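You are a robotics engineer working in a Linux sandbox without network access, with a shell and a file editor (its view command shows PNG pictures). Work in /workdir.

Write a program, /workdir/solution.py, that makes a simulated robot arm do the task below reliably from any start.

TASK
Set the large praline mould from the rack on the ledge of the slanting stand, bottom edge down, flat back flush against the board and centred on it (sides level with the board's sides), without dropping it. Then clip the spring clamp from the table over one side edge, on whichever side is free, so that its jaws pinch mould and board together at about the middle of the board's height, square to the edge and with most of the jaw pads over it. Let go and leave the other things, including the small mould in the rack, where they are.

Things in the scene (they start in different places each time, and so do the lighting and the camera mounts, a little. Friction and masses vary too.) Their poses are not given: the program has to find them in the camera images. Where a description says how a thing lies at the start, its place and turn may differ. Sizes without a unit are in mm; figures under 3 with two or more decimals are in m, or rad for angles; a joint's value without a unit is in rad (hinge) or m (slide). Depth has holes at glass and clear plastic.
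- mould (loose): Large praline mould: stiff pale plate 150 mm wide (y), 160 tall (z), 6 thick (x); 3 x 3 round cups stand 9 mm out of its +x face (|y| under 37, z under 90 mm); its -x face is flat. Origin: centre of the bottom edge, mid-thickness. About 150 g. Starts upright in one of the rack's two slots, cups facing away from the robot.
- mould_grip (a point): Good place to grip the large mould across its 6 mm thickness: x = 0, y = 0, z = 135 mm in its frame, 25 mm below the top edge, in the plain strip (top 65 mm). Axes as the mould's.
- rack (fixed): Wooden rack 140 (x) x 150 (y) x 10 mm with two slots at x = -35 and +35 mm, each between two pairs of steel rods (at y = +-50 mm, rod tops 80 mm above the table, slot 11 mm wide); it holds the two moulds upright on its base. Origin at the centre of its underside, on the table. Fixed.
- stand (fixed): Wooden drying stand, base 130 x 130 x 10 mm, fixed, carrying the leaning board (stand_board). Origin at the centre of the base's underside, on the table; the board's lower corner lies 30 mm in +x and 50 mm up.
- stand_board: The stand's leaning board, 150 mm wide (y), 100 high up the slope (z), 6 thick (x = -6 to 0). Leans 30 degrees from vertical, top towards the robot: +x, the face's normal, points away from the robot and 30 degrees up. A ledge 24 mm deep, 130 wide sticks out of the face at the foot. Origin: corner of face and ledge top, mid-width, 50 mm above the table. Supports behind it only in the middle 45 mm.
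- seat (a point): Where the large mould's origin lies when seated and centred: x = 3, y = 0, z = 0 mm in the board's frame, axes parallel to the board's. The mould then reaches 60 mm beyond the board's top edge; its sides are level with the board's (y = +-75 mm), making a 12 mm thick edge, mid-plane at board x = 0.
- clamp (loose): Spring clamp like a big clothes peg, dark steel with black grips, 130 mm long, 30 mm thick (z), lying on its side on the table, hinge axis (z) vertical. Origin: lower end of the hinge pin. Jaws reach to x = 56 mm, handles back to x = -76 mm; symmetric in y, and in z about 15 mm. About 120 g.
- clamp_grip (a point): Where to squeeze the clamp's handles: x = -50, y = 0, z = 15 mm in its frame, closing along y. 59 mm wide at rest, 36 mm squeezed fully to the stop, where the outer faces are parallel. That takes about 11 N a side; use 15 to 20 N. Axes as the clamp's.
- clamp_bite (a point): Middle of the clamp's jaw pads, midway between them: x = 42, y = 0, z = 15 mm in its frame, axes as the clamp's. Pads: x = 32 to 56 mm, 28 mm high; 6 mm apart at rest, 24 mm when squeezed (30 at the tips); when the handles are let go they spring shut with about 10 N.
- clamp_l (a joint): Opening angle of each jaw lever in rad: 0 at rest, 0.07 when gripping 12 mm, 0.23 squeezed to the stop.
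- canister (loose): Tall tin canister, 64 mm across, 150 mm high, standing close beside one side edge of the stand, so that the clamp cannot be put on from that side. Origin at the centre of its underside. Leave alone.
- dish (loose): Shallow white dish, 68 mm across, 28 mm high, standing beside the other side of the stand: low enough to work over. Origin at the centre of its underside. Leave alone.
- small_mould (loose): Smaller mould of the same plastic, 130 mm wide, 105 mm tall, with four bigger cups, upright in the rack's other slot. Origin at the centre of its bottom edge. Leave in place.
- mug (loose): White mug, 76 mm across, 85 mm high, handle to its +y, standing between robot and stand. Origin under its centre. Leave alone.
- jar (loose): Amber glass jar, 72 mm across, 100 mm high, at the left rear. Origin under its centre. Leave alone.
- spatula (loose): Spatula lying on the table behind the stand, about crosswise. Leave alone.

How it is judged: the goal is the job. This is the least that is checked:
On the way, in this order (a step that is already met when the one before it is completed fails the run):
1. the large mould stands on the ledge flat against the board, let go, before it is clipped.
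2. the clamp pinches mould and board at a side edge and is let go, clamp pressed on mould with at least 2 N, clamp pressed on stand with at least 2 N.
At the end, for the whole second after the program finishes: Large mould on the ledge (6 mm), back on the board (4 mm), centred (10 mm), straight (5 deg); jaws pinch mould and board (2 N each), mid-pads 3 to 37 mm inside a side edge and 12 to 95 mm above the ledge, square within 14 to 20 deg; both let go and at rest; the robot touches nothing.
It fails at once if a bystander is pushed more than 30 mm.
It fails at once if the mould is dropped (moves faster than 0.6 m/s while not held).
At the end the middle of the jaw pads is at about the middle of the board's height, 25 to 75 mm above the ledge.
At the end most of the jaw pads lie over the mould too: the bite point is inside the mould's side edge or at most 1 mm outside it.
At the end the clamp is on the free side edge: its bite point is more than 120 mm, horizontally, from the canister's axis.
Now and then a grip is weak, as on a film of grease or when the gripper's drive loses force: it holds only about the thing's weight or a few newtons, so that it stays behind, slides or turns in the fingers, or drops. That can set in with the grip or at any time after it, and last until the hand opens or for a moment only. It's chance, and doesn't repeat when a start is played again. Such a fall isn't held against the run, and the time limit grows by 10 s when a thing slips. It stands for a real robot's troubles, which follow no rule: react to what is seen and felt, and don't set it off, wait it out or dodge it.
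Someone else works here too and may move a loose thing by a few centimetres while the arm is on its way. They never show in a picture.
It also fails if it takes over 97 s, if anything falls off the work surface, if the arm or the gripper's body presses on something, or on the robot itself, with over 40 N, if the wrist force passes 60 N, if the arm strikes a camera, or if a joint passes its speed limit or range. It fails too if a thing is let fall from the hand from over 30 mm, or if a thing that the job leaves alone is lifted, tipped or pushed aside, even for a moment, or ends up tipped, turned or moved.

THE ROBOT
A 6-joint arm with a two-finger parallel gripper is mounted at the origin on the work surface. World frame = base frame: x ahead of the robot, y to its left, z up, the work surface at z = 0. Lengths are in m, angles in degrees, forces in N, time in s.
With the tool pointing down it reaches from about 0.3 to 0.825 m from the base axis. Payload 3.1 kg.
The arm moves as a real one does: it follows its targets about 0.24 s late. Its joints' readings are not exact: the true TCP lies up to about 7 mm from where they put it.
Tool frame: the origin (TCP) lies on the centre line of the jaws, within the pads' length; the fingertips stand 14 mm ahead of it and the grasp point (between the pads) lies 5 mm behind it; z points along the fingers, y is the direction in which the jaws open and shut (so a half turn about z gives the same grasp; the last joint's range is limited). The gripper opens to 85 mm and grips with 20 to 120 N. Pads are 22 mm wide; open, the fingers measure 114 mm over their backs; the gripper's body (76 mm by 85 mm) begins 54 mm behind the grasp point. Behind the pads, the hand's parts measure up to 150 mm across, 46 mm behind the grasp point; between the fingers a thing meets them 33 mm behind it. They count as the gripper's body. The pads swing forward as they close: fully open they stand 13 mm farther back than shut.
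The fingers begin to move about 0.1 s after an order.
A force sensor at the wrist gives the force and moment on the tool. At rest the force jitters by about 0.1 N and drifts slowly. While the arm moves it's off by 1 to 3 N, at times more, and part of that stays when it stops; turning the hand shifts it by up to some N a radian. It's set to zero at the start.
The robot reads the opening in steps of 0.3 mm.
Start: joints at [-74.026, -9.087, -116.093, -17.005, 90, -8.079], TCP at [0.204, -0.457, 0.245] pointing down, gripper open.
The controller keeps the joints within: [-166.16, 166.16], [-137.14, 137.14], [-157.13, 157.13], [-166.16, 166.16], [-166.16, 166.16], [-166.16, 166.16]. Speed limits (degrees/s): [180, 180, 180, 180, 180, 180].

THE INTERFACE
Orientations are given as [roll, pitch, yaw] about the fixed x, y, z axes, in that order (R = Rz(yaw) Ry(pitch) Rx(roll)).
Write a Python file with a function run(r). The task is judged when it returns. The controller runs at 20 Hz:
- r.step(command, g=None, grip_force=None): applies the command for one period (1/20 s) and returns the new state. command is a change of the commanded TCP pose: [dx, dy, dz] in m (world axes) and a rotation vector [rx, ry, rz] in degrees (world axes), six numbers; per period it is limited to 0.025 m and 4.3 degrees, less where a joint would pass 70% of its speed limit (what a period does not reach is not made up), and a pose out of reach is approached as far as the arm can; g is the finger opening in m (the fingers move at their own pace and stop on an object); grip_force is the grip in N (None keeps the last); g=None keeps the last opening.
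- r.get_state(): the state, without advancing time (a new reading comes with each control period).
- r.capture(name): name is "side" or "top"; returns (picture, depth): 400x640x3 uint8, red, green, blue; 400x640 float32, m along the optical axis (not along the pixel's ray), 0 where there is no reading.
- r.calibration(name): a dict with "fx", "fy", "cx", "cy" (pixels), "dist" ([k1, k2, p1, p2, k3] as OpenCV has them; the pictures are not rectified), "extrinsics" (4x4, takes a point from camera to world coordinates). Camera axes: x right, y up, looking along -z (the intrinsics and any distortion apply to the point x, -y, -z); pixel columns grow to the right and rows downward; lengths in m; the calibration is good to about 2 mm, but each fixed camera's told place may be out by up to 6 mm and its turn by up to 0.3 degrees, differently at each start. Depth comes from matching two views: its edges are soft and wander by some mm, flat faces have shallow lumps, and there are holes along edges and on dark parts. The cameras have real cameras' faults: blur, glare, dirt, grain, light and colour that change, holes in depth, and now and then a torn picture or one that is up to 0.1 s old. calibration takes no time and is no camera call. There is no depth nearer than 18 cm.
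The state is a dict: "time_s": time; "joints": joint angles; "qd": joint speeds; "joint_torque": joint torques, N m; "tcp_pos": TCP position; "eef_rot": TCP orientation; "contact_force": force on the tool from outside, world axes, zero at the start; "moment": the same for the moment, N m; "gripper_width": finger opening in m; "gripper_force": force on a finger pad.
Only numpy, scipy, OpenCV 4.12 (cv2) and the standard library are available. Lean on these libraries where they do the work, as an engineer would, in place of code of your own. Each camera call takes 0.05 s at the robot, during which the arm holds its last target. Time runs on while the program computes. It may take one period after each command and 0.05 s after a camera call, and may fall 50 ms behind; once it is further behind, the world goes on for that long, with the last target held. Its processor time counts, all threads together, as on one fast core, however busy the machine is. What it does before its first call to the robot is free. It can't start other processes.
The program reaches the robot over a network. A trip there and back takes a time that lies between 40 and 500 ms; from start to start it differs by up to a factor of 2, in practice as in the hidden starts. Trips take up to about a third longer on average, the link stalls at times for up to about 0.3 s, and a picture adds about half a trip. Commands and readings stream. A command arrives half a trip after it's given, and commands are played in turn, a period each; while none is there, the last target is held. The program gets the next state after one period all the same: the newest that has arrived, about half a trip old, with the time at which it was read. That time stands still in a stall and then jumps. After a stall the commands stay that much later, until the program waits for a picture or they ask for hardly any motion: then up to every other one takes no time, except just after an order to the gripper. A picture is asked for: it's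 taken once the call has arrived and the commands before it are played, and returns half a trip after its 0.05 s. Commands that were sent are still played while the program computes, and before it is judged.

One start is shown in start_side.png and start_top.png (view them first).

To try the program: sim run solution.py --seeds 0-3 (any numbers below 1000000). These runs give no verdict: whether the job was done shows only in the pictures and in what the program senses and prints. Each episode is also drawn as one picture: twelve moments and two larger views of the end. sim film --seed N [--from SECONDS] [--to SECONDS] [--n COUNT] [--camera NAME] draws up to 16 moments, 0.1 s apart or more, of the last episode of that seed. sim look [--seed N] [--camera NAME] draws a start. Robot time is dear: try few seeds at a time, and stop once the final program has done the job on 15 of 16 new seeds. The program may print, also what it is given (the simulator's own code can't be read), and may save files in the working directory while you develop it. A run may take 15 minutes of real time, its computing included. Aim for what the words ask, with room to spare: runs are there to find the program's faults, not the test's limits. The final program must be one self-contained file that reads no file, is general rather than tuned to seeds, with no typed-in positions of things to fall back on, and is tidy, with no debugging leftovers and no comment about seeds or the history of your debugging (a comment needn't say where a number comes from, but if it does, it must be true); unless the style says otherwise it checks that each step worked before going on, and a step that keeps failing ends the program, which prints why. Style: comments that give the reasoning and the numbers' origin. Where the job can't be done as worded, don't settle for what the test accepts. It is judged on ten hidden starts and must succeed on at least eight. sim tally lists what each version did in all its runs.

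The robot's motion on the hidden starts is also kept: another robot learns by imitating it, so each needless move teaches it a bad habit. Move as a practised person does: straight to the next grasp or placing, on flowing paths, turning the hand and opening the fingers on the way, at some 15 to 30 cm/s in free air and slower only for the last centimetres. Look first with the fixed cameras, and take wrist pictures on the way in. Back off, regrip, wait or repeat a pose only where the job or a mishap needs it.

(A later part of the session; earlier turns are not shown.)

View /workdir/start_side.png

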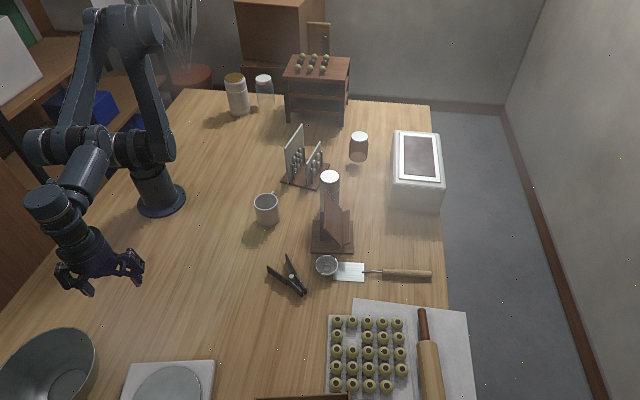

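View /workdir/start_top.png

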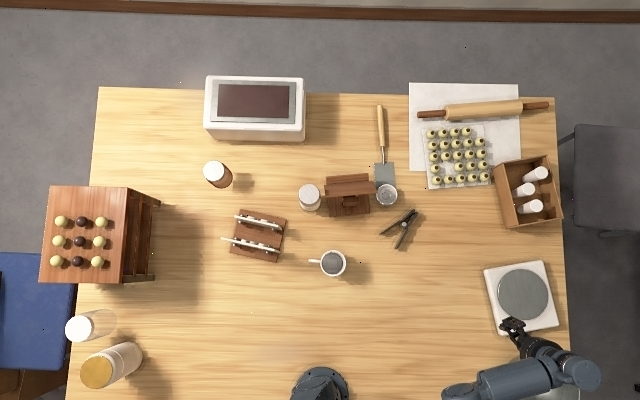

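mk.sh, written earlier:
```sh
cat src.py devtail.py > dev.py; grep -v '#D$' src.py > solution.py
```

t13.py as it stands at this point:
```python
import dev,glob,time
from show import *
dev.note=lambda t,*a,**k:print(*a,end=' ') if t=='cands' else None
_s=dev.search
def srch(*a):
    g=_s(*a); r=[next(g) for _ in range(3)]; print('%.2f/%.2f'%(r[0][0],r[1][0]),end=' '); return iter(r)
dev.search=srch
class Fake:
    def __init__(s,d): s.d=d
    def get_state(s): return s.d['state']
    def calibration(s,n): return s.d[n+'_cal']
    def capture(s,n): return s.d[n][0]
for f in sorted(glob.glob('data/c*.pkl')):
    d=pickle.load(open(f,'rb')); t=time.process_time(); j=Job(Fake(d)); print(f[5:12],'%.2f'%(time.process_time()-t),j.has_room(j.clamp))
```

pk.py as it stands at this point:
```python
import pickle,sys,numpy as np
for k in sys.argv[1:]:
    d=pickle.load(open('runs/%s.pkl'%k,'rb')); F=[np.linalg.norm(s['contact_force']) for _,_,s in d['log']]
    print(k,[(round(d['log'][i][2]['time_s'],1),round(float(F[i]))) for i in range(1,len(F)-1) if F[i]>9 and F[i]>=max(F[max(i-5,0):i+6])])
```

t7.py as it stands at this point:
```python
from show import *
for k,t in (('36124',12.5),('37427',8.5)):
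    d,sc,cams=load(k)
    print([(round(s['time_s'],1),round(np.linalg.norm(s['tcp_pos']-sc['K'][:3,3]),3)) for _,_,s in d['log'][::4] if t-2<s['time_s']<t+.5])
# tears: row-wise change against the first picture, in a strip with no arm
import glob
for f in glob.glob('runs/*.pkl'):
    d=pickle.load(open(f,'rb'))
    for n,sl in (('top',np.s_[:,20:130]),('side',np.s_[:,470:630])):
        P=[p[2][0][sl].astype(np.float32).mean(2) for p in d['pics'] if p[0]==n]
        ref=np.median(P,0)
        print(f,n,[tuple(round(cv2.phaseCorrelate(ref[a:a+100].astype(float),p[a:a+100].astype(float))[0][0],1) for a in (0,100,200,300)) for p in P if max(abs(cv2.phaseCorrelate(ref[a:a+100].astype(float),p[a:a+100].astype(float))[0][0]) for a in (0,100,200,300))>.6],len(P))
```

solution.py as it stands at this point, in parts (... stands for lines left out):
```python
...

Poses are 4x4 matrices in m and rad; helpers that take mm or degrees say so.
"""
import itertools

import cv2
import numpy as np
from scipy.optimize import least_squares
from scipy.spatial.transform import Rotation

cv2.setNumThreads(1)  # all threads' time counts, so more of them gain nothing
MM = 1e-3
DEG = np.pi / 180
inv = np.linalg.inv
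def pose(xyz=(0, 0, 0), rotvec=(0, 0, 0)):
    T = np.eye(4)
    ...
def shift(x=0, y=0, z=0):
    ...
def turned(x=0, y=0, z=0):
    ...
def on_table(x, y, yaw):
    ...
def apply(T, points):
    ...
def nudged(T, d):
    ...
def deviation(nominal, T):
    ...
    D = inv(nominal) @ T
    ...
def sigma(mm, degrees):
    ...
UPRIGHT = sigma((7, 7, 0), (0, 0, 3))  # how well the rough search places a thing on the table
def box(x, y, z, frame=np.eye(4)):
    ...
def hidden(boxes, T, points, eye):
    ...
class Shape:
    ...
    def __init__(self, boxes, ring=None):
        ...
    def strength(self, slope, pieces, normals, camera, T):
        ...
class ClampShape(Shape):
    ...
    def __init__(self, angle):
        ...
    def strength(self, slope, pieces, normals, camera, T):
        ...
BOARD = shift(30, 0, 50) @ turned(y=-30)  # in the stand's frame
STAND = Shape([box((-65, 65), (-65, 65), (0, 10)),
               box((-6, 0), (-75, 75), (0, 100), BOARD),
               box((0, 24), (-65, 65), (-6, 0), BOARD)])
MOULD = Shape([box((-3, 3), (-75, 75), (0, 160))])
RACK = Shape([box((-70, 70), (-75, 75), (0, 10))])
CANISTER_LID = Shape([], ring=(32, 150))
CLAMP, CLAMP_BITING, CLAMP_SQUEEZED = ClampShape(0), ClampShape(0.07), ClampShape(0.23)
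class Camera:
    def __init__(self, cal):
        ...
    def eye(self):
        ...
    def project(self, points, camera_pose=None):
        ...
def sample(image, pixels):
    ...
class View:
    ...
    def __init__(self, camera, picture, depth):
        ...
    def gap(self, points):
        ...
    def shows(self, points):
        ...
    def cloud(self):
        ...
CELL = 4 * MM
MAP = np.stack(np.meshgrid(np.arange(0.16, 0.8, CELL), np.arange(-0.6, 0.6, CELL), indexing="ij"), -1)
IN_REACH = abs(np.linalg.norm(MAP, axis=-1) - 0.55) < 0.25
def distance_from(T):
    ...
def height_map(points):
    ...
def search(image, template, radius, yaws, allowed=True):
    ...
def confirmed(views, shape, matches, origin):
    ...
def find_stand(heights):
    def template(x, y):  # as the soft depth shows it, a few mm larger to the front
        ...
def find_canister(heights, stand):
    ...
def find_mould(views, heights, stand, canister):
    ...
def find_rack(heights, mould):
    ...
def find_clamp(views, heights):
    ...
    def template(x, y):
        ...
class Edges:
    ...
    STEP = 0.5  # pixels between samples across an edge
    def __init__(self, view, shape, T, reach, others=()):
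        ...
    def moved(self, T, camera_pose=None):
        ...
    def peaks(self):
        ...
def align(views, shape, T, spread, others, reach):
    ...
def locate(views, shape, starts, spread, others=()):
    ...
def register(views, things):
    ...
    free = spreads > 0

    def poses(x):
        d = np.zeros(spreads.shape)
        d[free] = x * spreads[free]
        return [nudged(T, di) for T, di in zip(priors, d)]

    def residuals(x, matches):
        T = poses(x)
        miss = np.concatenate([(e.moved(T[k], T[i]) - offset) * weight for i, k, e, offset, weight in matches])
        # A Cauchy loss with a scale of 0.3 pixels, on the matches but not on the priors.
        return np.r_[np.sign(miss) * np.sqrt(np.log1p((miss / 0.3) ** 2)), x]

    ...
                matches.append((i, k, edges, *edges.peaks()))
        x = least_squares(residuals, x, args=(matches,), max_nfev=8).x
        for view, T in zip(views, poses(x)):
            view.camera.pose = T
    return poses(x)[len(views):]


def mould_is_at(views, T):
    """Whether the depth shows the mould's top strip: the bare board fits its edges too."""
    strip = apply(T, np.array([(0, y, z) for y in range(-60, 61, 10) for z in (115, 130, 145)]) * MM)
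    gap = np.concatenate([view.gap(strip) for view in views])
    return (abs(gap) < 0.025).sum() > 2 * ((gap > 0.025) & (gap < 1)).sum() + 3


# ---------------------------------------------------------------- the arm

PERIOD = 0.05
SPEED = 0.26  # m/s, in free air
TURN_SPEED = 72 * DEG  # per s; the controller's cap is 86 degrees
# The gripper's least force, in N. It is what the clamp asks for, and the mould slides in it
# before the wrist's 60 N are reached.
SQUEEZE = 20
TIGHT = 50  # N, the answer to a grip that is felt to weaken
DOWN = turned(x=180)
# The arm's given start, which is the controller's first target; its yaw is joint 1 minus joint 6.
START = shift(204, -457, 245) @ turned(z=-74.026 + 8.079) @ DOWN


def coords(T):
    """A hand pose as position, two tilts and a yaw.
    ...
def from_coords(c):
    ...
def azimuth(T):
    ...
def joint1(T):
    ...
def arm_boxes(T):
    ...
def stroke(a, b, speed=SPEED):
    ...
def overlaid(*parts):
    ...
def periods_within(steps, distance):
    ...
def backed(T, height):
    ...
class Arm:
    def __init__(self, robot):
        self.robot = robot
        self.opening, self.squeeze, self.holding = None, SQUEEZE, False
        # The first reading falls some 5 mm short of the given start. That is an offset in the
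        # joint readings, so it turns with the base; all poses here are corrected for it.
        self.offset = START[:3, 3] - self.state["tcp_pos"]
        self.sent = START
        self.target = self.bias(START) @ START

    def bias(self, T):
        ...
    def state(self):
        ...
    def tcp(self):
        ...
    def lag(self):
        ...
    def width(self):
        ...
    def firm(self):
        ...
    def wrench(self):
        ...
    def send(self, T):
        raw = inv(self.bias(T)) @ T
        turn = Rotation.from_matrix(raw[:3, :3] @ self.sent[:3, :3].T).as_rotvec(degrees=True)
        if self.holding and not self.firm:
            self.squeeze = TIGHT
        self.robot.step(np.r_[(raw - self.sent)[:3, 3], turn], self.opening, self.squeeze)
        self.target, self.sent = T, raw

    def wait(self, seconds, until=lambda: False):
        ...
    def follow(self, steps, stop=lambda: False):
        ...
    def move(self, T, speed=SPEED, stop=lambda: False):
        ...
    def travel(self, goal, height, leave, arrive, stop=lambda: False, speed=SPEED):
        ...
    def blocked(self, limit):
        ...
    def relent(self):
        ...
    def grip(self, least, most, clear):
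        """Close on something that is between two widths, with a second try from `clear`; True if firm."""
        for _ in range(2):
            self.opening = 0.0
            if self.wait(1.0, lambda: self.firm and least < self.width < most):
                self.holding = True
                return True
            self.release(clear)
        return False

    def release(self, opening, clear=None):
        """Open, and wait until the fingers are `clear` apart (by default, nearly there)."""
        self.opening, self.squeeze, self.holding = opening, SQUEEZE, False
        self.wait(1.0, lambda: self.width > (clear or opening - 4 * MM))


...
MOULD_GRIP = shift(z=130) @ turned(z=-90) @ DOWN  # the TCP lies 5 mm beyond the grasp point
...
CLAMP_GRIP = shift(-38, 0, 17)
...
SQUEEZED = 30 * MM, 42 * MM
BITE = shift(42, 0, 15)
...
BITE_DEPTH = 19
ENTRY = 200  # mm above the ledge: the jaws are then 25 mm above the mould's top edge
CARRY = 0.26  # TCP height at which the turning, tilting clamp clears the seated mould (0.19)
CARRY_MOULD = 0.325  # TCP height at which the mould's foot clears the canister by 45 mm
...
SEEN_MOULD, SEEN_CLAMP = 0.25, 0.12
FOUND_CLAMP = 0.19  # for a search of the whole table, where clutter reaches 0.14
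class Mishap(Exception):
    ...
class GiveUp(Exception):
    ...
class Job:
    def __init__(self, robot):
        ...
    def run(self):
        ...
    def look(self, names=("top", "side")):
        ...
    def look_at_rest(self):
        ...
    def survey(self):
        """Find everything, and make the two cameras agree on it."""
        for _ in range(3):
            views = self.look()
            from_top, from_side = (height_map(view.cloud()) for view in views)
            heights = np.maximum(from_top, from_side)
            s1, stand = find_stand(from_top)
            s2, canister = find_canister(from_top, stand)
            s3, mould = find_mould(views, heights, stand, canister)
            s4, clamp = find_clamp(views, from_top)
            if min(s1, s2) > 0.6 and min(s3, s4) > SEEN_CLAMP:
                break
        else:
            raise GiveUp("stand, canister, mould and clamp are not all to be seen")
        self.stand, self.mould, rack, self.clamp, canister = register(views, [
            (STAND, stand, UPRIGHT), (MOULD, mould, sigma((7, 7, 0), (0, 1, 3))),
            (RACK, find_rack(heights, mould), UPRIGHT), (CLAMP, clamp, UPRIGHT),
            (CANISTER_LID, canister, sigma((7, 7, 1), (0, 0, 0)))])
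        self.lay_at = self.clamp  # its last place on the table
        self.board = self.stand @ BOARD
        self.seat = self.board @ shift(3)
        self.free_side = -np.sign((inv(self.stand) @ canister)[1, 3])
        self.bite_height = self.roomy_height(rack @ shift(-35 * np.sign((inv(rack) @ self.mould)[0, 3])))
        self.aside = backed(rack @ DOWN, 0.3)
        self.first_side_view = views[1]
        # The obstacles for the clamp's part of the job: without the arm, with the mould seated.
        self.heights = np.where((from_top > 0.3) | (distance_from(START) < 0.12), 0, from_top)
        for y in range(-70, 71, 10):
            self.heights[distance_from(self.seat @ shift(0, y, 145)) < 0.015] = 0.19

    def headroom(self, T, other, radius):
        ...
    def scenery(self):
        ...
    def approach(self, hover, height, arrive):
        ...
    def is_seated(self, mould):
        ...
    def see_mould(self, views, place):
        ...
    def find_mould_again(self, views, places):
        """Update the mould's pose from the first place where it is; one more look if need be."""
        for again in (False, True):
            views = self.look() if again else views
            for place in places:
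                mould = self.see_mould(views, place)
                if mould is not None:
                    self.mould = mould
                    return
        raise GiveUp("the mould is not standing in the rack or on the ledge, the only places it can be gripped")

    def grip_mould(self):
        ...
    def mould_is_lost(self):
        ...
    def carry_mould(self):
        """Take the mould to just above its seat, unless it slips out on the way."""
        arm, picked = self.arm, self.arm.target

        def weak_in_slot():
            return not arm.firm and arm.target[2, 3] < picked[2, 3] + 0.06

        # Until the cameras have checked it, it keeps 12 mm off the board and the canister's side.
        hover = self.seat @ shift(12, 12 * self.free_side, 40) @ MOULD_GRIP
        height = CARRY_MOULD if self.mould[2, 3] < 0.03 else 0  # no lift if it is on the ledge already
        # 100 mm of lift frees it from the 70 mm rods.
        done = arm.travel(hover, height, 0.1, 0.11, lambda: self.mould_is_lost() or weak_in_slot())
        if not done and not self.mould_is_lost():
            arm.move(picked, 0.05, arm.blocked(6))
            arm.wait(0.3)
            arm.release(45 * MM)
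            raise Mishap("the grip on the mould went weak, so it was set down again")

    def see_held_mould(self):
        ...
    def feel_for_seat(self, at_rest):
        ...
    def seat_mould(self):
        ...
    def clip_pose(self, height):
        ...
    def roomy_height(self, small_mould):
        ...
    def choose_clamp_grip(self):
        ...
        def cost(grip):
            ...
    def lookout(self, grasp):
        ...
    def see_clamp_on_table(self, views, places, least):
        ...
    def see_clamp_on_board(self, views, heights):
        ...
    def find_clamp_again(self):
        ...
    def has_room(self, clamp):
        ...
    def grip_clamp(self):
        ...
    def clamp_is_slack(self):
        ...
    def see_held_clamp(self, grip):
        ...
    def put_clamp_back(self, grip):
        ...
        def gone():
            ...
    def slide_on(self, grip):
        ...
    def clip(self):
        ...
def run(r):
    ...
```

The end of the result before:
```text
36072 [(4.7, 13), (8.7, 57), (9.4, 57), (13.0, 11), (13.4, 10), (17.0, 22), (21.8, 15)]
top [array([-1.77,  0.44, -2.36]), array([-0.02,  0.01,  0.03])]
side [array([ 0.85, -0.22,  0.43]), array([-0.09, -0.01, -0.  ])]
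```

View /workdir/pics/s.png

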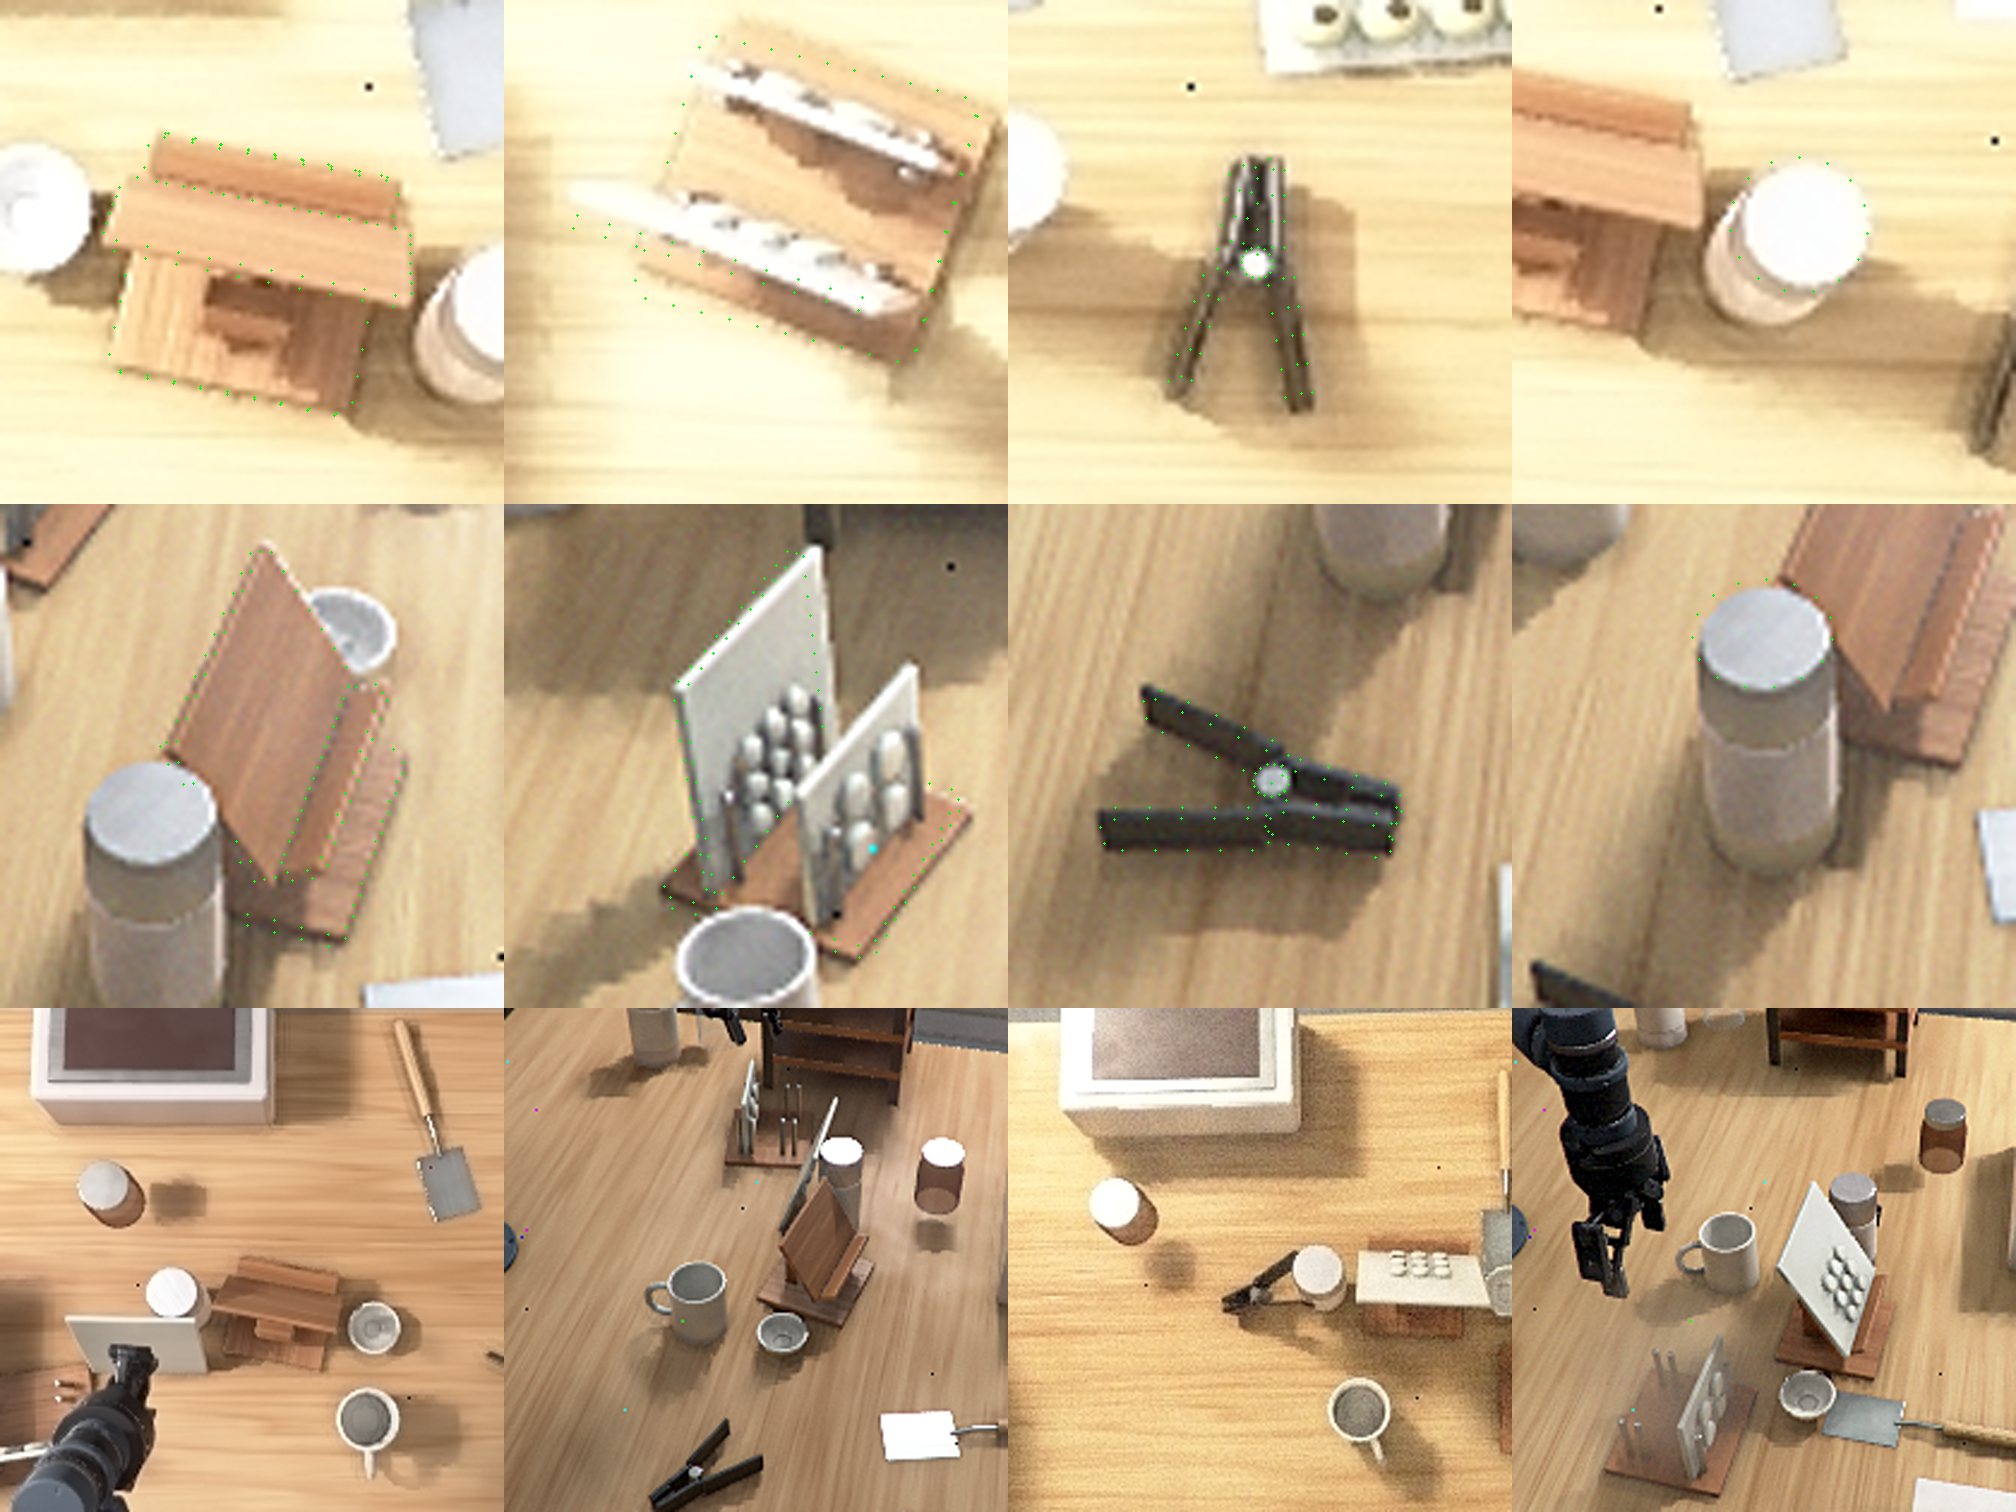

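```bash
cd /workdir; python3 - <<'E'
s=open('src.py').read()
def rep(a,b):
    global s
    assert s.count(a)==1,(s.count(a),a); s=s.replace(a,b)
def cut(a,b,new):
    global s
    assert s.count(a)==1,a
    i=s.index(a); j=s.index(b,i); s=s[:i]+new+s[j:]
rep("TIGHT = 50  # N, the answer to a grip that is felt to weaken\n","")
rep("        self.opening, self.squeeze, self.holding = None, SQUEEZE, False\n","        self.opening = None\n")
cut("        if self.holding and not","        self.target, self.sent","        self.robot.step(np.r_[(raw - self.sent)[:3, 3], turn], self.opening, SQUEEZE)\n")
rep("                self.holding = True\n","")
rep("        self.opening, self.squeeze, self.holding = opening, SQUEEZE, False\n","        self.opening = opening\n")
rep("the mould is not standing in the rack or on the ledge, the only places it can be gripped","the mould is neither in the rack nor on the ledge")
cut("    def residuals(x, matches)","\n\ndef mould_is_at",'''    def misses(x, matches):
        T = poses(x)
        return np.concatenate([(e.moved(T[k], T[i]) - offset) * weight for i, k, e, offset, weight in matches])

    x = np.zeros(free.sum())
    for alone in (True, False):
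        matches = []
        for k, (shape, _, spread) in enumerate(things, len(views)):
            now = poses(x)[k]
            if alone:
                fits = [locate([view], shape, [now @ turned(z=z) for z in (-3, 3)], spread)[0] for view in views]
            else:
                fits = [locate(views, shape, [now], spread / 2)[0]] * len(views)
            for i, (view, T) in enumerate(zip(views, fits)):
                edges = Edges(view, shape, T, 2)
                matches.append((i, k, edges, *edges.peaks()))
        # The problem is as good as linear. Reweighting with a Cauchy loss that narrows from
        # 3 pixels to 0.3 drops the false matches without sticking at the start.
        J = approx_fprime(x, misses, 1e-3, matches)
        at_zero = misses(x, matches) - J @ x
        for scale in np.geomspace(3, 0.3, 20):
            weighted = J.T / (scale ** 2 + (at_zero + J @ x) ** 2) * (scale / 0.3) ** 2
            x = np.linalg.solve(weighted @ J + np.eye(len(x)), -weighted @ at_zero)
        for view, T in zip(views, poses(x)):
            view.camera.pose = T
    return poses(x)[len(views):]
''')
rep("import least_squares","import approx_fprime")
rep("(MOULD, mould, sigma((7, 7, 0), (0, 1, 3)))","(MOULD, mould, sigma((7, 7, 0), (0, 1, 4)))")
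rep("12 * self.free_side, 40)","12 * self.free_side, 45)")
rep("0.1, 0.11, lambda","0.1, 0.105, lambda")
open('src.py','w').write(s)
E
cp dev.py old.py; sh mk.sh; cat > t15.py <<'E'
import dev,old,glob,time,pickle,numpy as np
np.set_printoptions(suppress=True,precision=1,linewidth=200)
class Fake:
    def __init__(s,d): s.d=d
    def get_state(s): return s.d['state']
    def calibration(s,n): return s.d[n+'_cal']
    def capture(s,n): return s.d[n][0]
D=[(f[5:12],pickle.load(open(f,'rb'))) for f in sorted(glob.glob('data/c*.pkl'))]
for k in('37046','34661','38693','35723'):
    d=pickle.load(open('runs/%s.pkl'%k,'rb')); e={'state':d['s0']}
    for n in('top','side'): e[n+'_cal']=d['cal'][n]; e[n]=[[p[2] for p in d['pics'] if p[0]==n][0]]
    D.append(('r'+k,e))
for k,d in D:
    o=''
    for m in(old,dev):
        kw={}; m.note=lambda *a,**k:kw.update(k)
        t=time.process_time(); j=m.Job(Fake(d)); t=time.process_time()-t; vs=j.look()
        q=[m.align([v],sh,T,m.sigma((.01,.01,0),(0,0,0)),(),3)[1] for sh,T in((m.STAND,kw['S']),(m.MOULD,kw['M']),(m.RACK,kw['Rk']),(m.CLAMP,kw['K']),(m.CANISTER_LID,kw['C'])) for v in vs]
        dd=[m.deviation(kw['S'],m.locate([v],m.STAND,[kw['S']],m.sigma((3,3,0),(0,0,1)))[0])[0][:2] for v in vs]
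        o+=' | t%.2f q%.2f %s %s'%(t,sum(q),dd[0],dd[1])
    print(k,o)
E
OMP_NUM_THREADS=1 python3 t15.py
```

```text
c0_868.  | t0.47 q3.95 [-0.2  0.1] [0.3 0.7] | t0.38 q4.00 [-0.2  0.1] [0.4 0.6]
c1_869.  | t0.46 q4.23 [-0.2 -0.5] [-0.2  0.2] | t0.37 q4.27 [-0.2 -0.5] [0.3 0.6]
c2_865.  | t0.44 q4.08 [ 0.1 -1.5] [-0.1 -0.1] | t0.37 q4.09 [ 0.  -0.2] [-0.1 -0.2]
c3_866.  | t0.43 q4.00 [-0.3  0. ] [-0.   0.6] | t0.36 q3.99 [-0.3 -1. ] [-0.   0.7]
c_34661  | t0.44 q4.03 [ 0.  -0.3] [-0.2  3.1] | t0.37 q4.03 [ 0.1 -2.6] [-0.1  1.4]
c_35087  | t0.44 q3.83 [-0.7  0.4] [ 0.2 -0.5] | t0.37 q3.88 [-0.6  0.7] [ 0.3 -1.1]
c_35677  | t0.43 q3.38 [-0.2 -0.7] [ 0.1 -0.3] | t0.35 q3.43 [-0.1 -0.3] [ 0.1 -0.4]
c_35723  | t0.43 q3.66 [-0.7 -0.5] [-0.2  0.1] | t0.36 q3.69 [-0.4 -0.4] [-0. -0.]
c_35976  | t0.46 q3.91 [-0.1 -0.1] [-0.2 -0. ] | t0.40 q3.94 [-0.  -0.1] [-0.2  0.1]
c_36018  | t0.49 q3.50 [-0.   0.2] [-0.2  0.3] | t0.42 q3.51 [0.  0.2] [-0.1  0.3]
c_36072  | t0.49 q3.58 [0.5 0.1] [-0.3  0.2] | t0.38 q3.60 [0.7 0.1] [-0.2  0.2]
c_36940  | t0.44 q3.97 [-0.7 -0.2] [-0.2 -0. ] | t0.36 q3.94 [0.3 0.1] [-0.2  0.1]
c_37046  | t0.45 q2.96 [-0.  -0.5] [-0.1  0.9] | t0.37 q3.37 [-0.1 -0.3] [-0.   0.5]
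c_38096  | t0.46 q3.60 [-0.4  0.4] [-0.9 -0.6] | t0.38 q3.72 [-0.4  0.1] [-0.8 -0.5]
c_38176  | t0.44 q3.91 [-0.2 -0.7] [ 0.2 -0.3] | t0.37 q3.92 [-0.2 -0.6] [ 0.1 -0.2]
c_38338  | t0.44 q4.32 [-0.2  0. ] [ 0.2 -0.1] | t0.36 q4.29 [-0.3  0. ] [ 0.1 -0.3]
c_38410  | t0.44 q3.46 [-0.5 -1.1] [0.  0.2] | t0.36 q3.47 [-0.4 -1. ] [0.  0.4]
c_38662  | t0.44 q3.54 [-1.  -0.1] [0.3 0.3] | t0.37 q3.55 [-0.2  0.1] [ 0. -0.]
c_38693  | t0.45 q3.78 [-0.4  0.3] [ 0.8 -0.5] | t0.39 q3.77 [-0.6  0.4] [ 0.5 -0.6]
c_38782  | t0.46 q3.91 [-0.3  0.2] [ 0.  -0.4] | t0.37 q3.88 [-0.2  0.5] [-0.1 -0.7]
r37046  | t0.46 q2.96 [-0.  -0.5] [-0.1  0.9] | t0.37 q3.37 [-0.1 -0.3] [-0.   0.5]
r34661  | t0.46 q4.03 [ 0.  -0.3] [-0.2  3.1] | t0.39 q4.03 [ 0.1 -2.6] [-0.1  1.4]
r38693  | t0.46 q3.78 [-0.4  0.3] [ 0.8 -0.5] | t0.40 q3.77 [-0.6  0.4] [ 0.5 -0.6]
r35723  | t0.48 q3.66 [-0.7 -0.9] [0.1 0.2] | t0.39 q3.68 [-0.5 -0.1] [0.1 0.1]
```

```bash
cd /workdir; sim run dev.py --seeds 20-25 | grep -v 'lookout\|drawn\|printed'; cat > sp.py <<'E'
import pickle,glob,os,numpy as np,cv2
fs=sorted(glob.glob('runs/*.pkl'),key=os.path.getmtime)[-6:]
im=np.full((6*220,1500,3),255,np.uint8)
for i,f in enumerate(fs):
    d=pickle.load(open(f,'rb')); t=np.array([s['time_s'] for *_,s in d['log']]); p=np.array([s['tcp_pos'] for *_,s in d['log']]); w=np.array([s['gripper_width'] for *_,s in d['log']])
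    T=np.arange(0,t[-1],.1); P=np.c_[[np.interp(T,t,p[:,k]) for k in range(3)]].T; v=np.linalg.norm(np.gradient(P,.1,axis=0),axis=1)
    y0=i*220+210
    for g in(0,.15,.3): cv2.line(im,(0,int(y0-g*600)),(1500,int(y0-g*600)),(200,200,200))
    for y,c in((v*600,(0,0,255)),(P[:,2]*600,(255,0,0)),(np.interp(T,t,w)*600,(0,150,0))): cv2.polylines(im,[np.c_[T*50,y0-y].astype(np.int32)],False,c)
    Q=np.array([s['joints'] for *_,s in d['log']]); cv2.putText(im,f+str(abs(Q).max(0).round()),(5,y0-195),0,.45,(0,0,0))
cv2.imwrite('pics/sp.png',im)
E
python3 sp.py
```

View /workdir/pics/sp.png

```text
seed 20: ran (24.71 s, 0.78 s of it while the program computed)
  peaks (forces smoothed over 0.04 s; joint_speed as a share of its limit): {'wrist_N': 17.76, 'joint_speed': 0.33}; upsets: ['clamp was moved 26 mm at 13.2 s']
    id 38218
      0.7 scene [592.3  55.1  -8.5] [ 451.1 -250.4   -2.2] [509.7 372.5  58.5] -1.0 [0.95 0.87 0.47 0.22] 50.0
      2.9 mould [ 0.1 -1.  -0.  -0.1  0.  -0.2] 0.45 True
      8.2 held [ 0.9  2.7 -1.9  0.4 -0.2 -0.6] 0.58
     10.0 board [ 0.37  -0.143  0.939  0.01  -0.261 -0.047] [-0.2  0.6  2.2  0.   1.8 -0. ]
     10.5 ledge [ 0.327  0.416  6.226  0.117 -0.989 -0.124] [-1.4  0.5 -0.1  0.   1.8 -0.3]
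     10.5 release [-1.4  0.7 -0.1  0.   1.8 -0.2]
     14.4 mould [-0.7  0.9  0.2 -0.1  0.3 -0.7] 0.57 True
     14.6 clamp [ 4.5 29.7  0.   0.   0.  -2.3] 0.22
     19.9 heldclamp [ 3.7  1.8 -3.   0.3  0.3  0.3] 0.34 [-41.8  -1.3  19.6]
     22.0 heldclamp [-0.8 -1.1 -0.6  0.1  0.3  0.2] 0.31 [-40.9   0.1  19.8]
     23.3 onboard [-4.4  1.2 -1.2  0.   1.4  0. ] 0.31 161 6
     23.4 mould [ 0.1  0.6  0.6 -0.1  0.1 -0.3] 0.55 True
    Clipped 15 mm inside the edge and 49 mm above the ledge, 1 degrees off square.
seed 21: ran (24.72 s, 0.73 s of it while the program computed)
  peaks (forces smoothed over 0.04 s; joint_speed as a share of its limit): {'wrist_N': 13.94, 'joint_speed': 0.52}
    id 38165
      0.6 scene [660.7  49.  -10.3] [462.1 354.  -30.5] [ 529.5 -188.9  104.6] -1.0 [0.93 0.88 0.47 0.27] 50.0
      4.7 mould [-1.3  3.2  0.1  0.1 -0.1 -0.9] 0.43 True
     10.1 held [ 2.3 -7.3 -2.5 -0.  -0.2 -0.7] 0.49
     12.2 board [ 0.068 -0.13   0.526 -0.023 -0.284 -0.05 ] [-1.4  0.7  1.   0.   1.8 -0.1]
     12.5 ledge [ 0.067 -0.22   6.91  -0.147 -1.069 -0.054] [-2.1  0.5  0.1  0.   1.7 -0.3]
     12.5 release [-2.   0.5  0.1  0.   1.7 -0.3]
     15.3 mould [-0.6  2.6 -1.1  0.1 -0.1 -0.3] 0.53 True
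     15.5 clamp [ 0.  -0.3  0.   0.   0.  -0.1] 0.31
     19.9 heldclamp [ 4.9 -0.4 -1.7  0.2 -0.4  0.6] 0.31 [-42.9   1.3  19.2]
     22.0 heldclamp [ 0.2  0.7 -1.7  0.1 -0.2  0.3] 0.27 [-43.    1.   21.3]
     23.3 onboard [-3.9  1.1 -1.9  0.   1.7  0. ] 0.26 158 19
     23.4 mould [-1.   2.5 -0.9 -0.1  0.1 -0.4] 0.52 True
    Clipped 15 mm inside the edge and 48 mm above the ledge, 2 degrees off square.
seed 22: ran (29.9 s, 0.87 s of it while the program computed)
  peaks (forces smoothed over 0.04 s; joint_speed as a share of its limit): {'wrist_N': 13.51, 'joint_speed': 0.44}
    id 35431
      0.8 scene [668.5  78.2  -9.2] [419.5 211.9 -14.5] [ 469.8 -232.6   71.1] -1.0 [0.92 0.89 0.49 0.25] 50.0
      4.2 mould [-0.8  1.5  0.1 -0.   0.2 -0. ] 0.53 True
      8.3 mould [ -0.5 -15.2   0.    0.2   4.   -0. ] 0.33 False
      8.3 mould [-1.1 -6.3  0.3 -0.   2.8 -0.8] 0.57 True
    Mishap: the mould slipped from the fingers
      9.4 mould [ 0.6 -0.3  0.2 -0.  -0.2 -0.1] 0.56 True
     14.1 held [-0.2 -3.5 -3.7 -0.2 -0.3 -0.7] 0.51
     16.1 board [ 0.427 -0.203  1.305 -0.018 -0.281 -0.051] [-0.3  0.8  1.8  0.   1.7 -0. ]
     16.2 ledge [ 0.525 -0.855  4.321 -0.074 -0.745 -0.015] [-0.8  0.7  1.5  0.1  1.7 -0.1]
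     16.3 release [-0.8  0.7  1.5  0.1  1.6 -0.1]
     19.7 mould [ 0.2  0.4  0.8 -0.   0.  -0.4] 0.57 True
     19.8 clamp [ 0.8  0.2  0.   0.   0.  -0.2] 0.25
     24.8 heldclamp [ 6.8  1.9 -4.   0.1  1.  -0.2] 0.34 [-44.9  -2.2  19.5]
     27.0 heldclamp [-3.  -2.2  2.4  0.1 -0.1  0. ] 0.35 [-41.8   0.   17.2]
     28.4 onboard [-3.2  0.3  3.8 -0.  -5.4 -0. ] 0.34 139 19
     28.5 mould [-1.1  0.2  0.4 -0.   0.4 -0.9] 0.53 True
    Clipped 16 mm inside the edge and 54 mm above the ledge, 5 degrees off square.
seed 23: ran (24.1 s, 0.77 s of it while the program computed)
  peaks (forces smoothed over 0.04 s; joint_speed as a share of its limit): {'wrist_N': 15.1, 'joint_speed': 0.42}; upsets: ['clamp was moved 27 mm at 12.1 s']
    id 37256
      0.8 scene [590.5  71.1  -9.7] [ 435.9 -400.9  -20.5] [421.6 319.7 163.6] 1.0 [0.96 0.84 0.44 0.28] 50.0
      2.4 mould [ 0.   0.2 -0.  -0.1  0.  -0.1] 0.51 True
      8.6 held [ 0.6 -0.5  2.8 -0.3 -0.4 -0.2] 0.56
     10.0 board [ 0.395 -0.34   0.76  -0.084 -0.249  0.022] [ 0.5  0.6  4.3  0.   1.9 -0. ]
     10.1 ledge [-1.805  0.639  3.257 -0.141 -0.03  -0.059] [0.7 0.9 4.  0.  1.8 0. ]
     10.2 release [0.7 0.9 4.  0.  1.8 0. ]
     13.3 mould [-0.2  2.  -0.1  0.   0.1  0. ] 0.59 True
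     13.4 clamp [-17.2 -20.3   0.    0.    0.    0.5] 0.27
     18.8 heldclamp [13.1 -1.8  6.5  0.3  1.2  0.3] 0.21 [-51.    2.2   8.6]
     21.2 heldclamp [ 2.2  0.4 -7.6  0.  -1.  -0.5] 0.30 [-53.2   0.9  17.8]
     22.7 onboard [ 0.1 -0.4 -2.6  0.  -5.8  0. ] 0.36 152 6
     22.7 mould [-0.9  1.9  0.3 -0.1  0.5  0.1] 0.54 True
    Clipped 19 mm inside the edge and 47 mm above the ledge, 6 degrees off square.
seed 24: ran (24.56 s, 0.71 s of it while the program computed)
  peaks (forces smoothed over 0.04 s; joint_speed as a share of its limit): {'wrist_N': 14.25, 'joint_speed': 0.5}; upsets: ['clamp was moved 35 mm at 11.7 s']
    id 37182
      0.7 scene [611.  -69.7  -5.6] [ 321.3 -280.2  -15.8] [436.9 164.9 -92.8] -1.0 [0.93 0.88 0.47 0.28] 50.0
      2.5 mould [-0.3  0.9 -0.1  0.  -0.2  0. ] 0.49 True
      7.6 held [-3.2  1.2  0.3  0.2 -0.5 -0.2] 0.54
      9.7 board [ 0.561 -0.142  0.644 -0.036 -0.274  0.054] [-1.6  0.3  0.9 -0.   1.8  0. ]
     10.0 ledge [ 1.158 -0.241  5.921 -0.171 -1.169  0.035] [-2.4  0.4 -0.2 -0.   1.7  0.1]
     10.0 release [-2.4  0.2 -0.3 -0.   1.7  0.2]
     12.8 mould [-1.2 -0.  -1.7 -0.1  0.1 -0. ] 0.53 True
     12.9 clamp [ 16.8 -30.9   0.    0.    0.   -0.8] 0.35
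     19.4 heldclamp [ 2.4  7.3 -1.9  0.2 -0.7  0.7] 0.32 [-40.4  -6.3  20. ]
     21.7 heldclamp [-0.3 -0.8  0.1  0.1 -0.6  0.3] 0.30 [-40.1  -5.1  20.7]
     23.2 onboard [-5.3  1.3 -0.  -0.   1.6  0. ] 0.28 168 9
     23.2 mould [-0.6  0.  -1.4 -0.1 -0.1  0.1] 0.53 True
    Clipped 14 mm inside the edge and 50 mm above the ledge, 2 degrees off square.
seed 25: ran (24.68 s, 0.68 s of it while the program computed)
  peaks (forces smoothed over 0.04 s; joint_speed as a share of its limit): {'wrist_N': 15.53, 'joint_speed': 0.31}
    id 35736
      0.7 scene [612.6 111.6  -1.6] [383.8 324.1  11.8] [ 535.7 -271.9   42.1] -1.0 [0.9  0.85 0.45 0.33] 50.0
      4.7 mould [-1.5 -1.3  0.   0.   1.1  0.9] 0.57 False
      9.9 held [-1.1 -9.7  2.6 -0.  -0.7 -0.5] 0.62
     11.2 board [ 0.99  -0.356  1.095 -0.069 -0.319 -0.026] [ 0.8  0.1  4.7 -0.   1.9 -0. ]
     11.7 ledge [ 0.531 -0.39   3.89  -0.072 -0.646 -0.007] [ 0.6  0.4  2.3 -0.   1.9 -0. ]
     11.7 release [ 0.9  0.2  2.2 -0.   1.9 -0. ]
     15.0 mould [ 1.   1.1  0.4  0.1 -0.6 -0.1] 0.61 True
     15.1 clamp [-0.1 -0.   0.   0.   0.   0.4] 0.33
     19.8 heldclamp [ 9.7 -0.5 -1.3 -0.1  2.  -1. ] 0.28 [-47.8  -1.1  15.1]
     21.9 heldclamp [-3.9 -1.1 -1.2  0.3  0.7 -0.6] 0.32 [-43.9  -1.   15.2]
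     23.3 onboard [-5.3  0.1 -3.2  0.   1.9  0. ] 0.28 163 12
     23.4 mould [ 1.2  0.9  0.3  0.1 -0.8 -0.3] 0.58 True
    Clipped 14 mm inside the edge and 47 mm above the ledge, 2 degrees off square.
6 run
```

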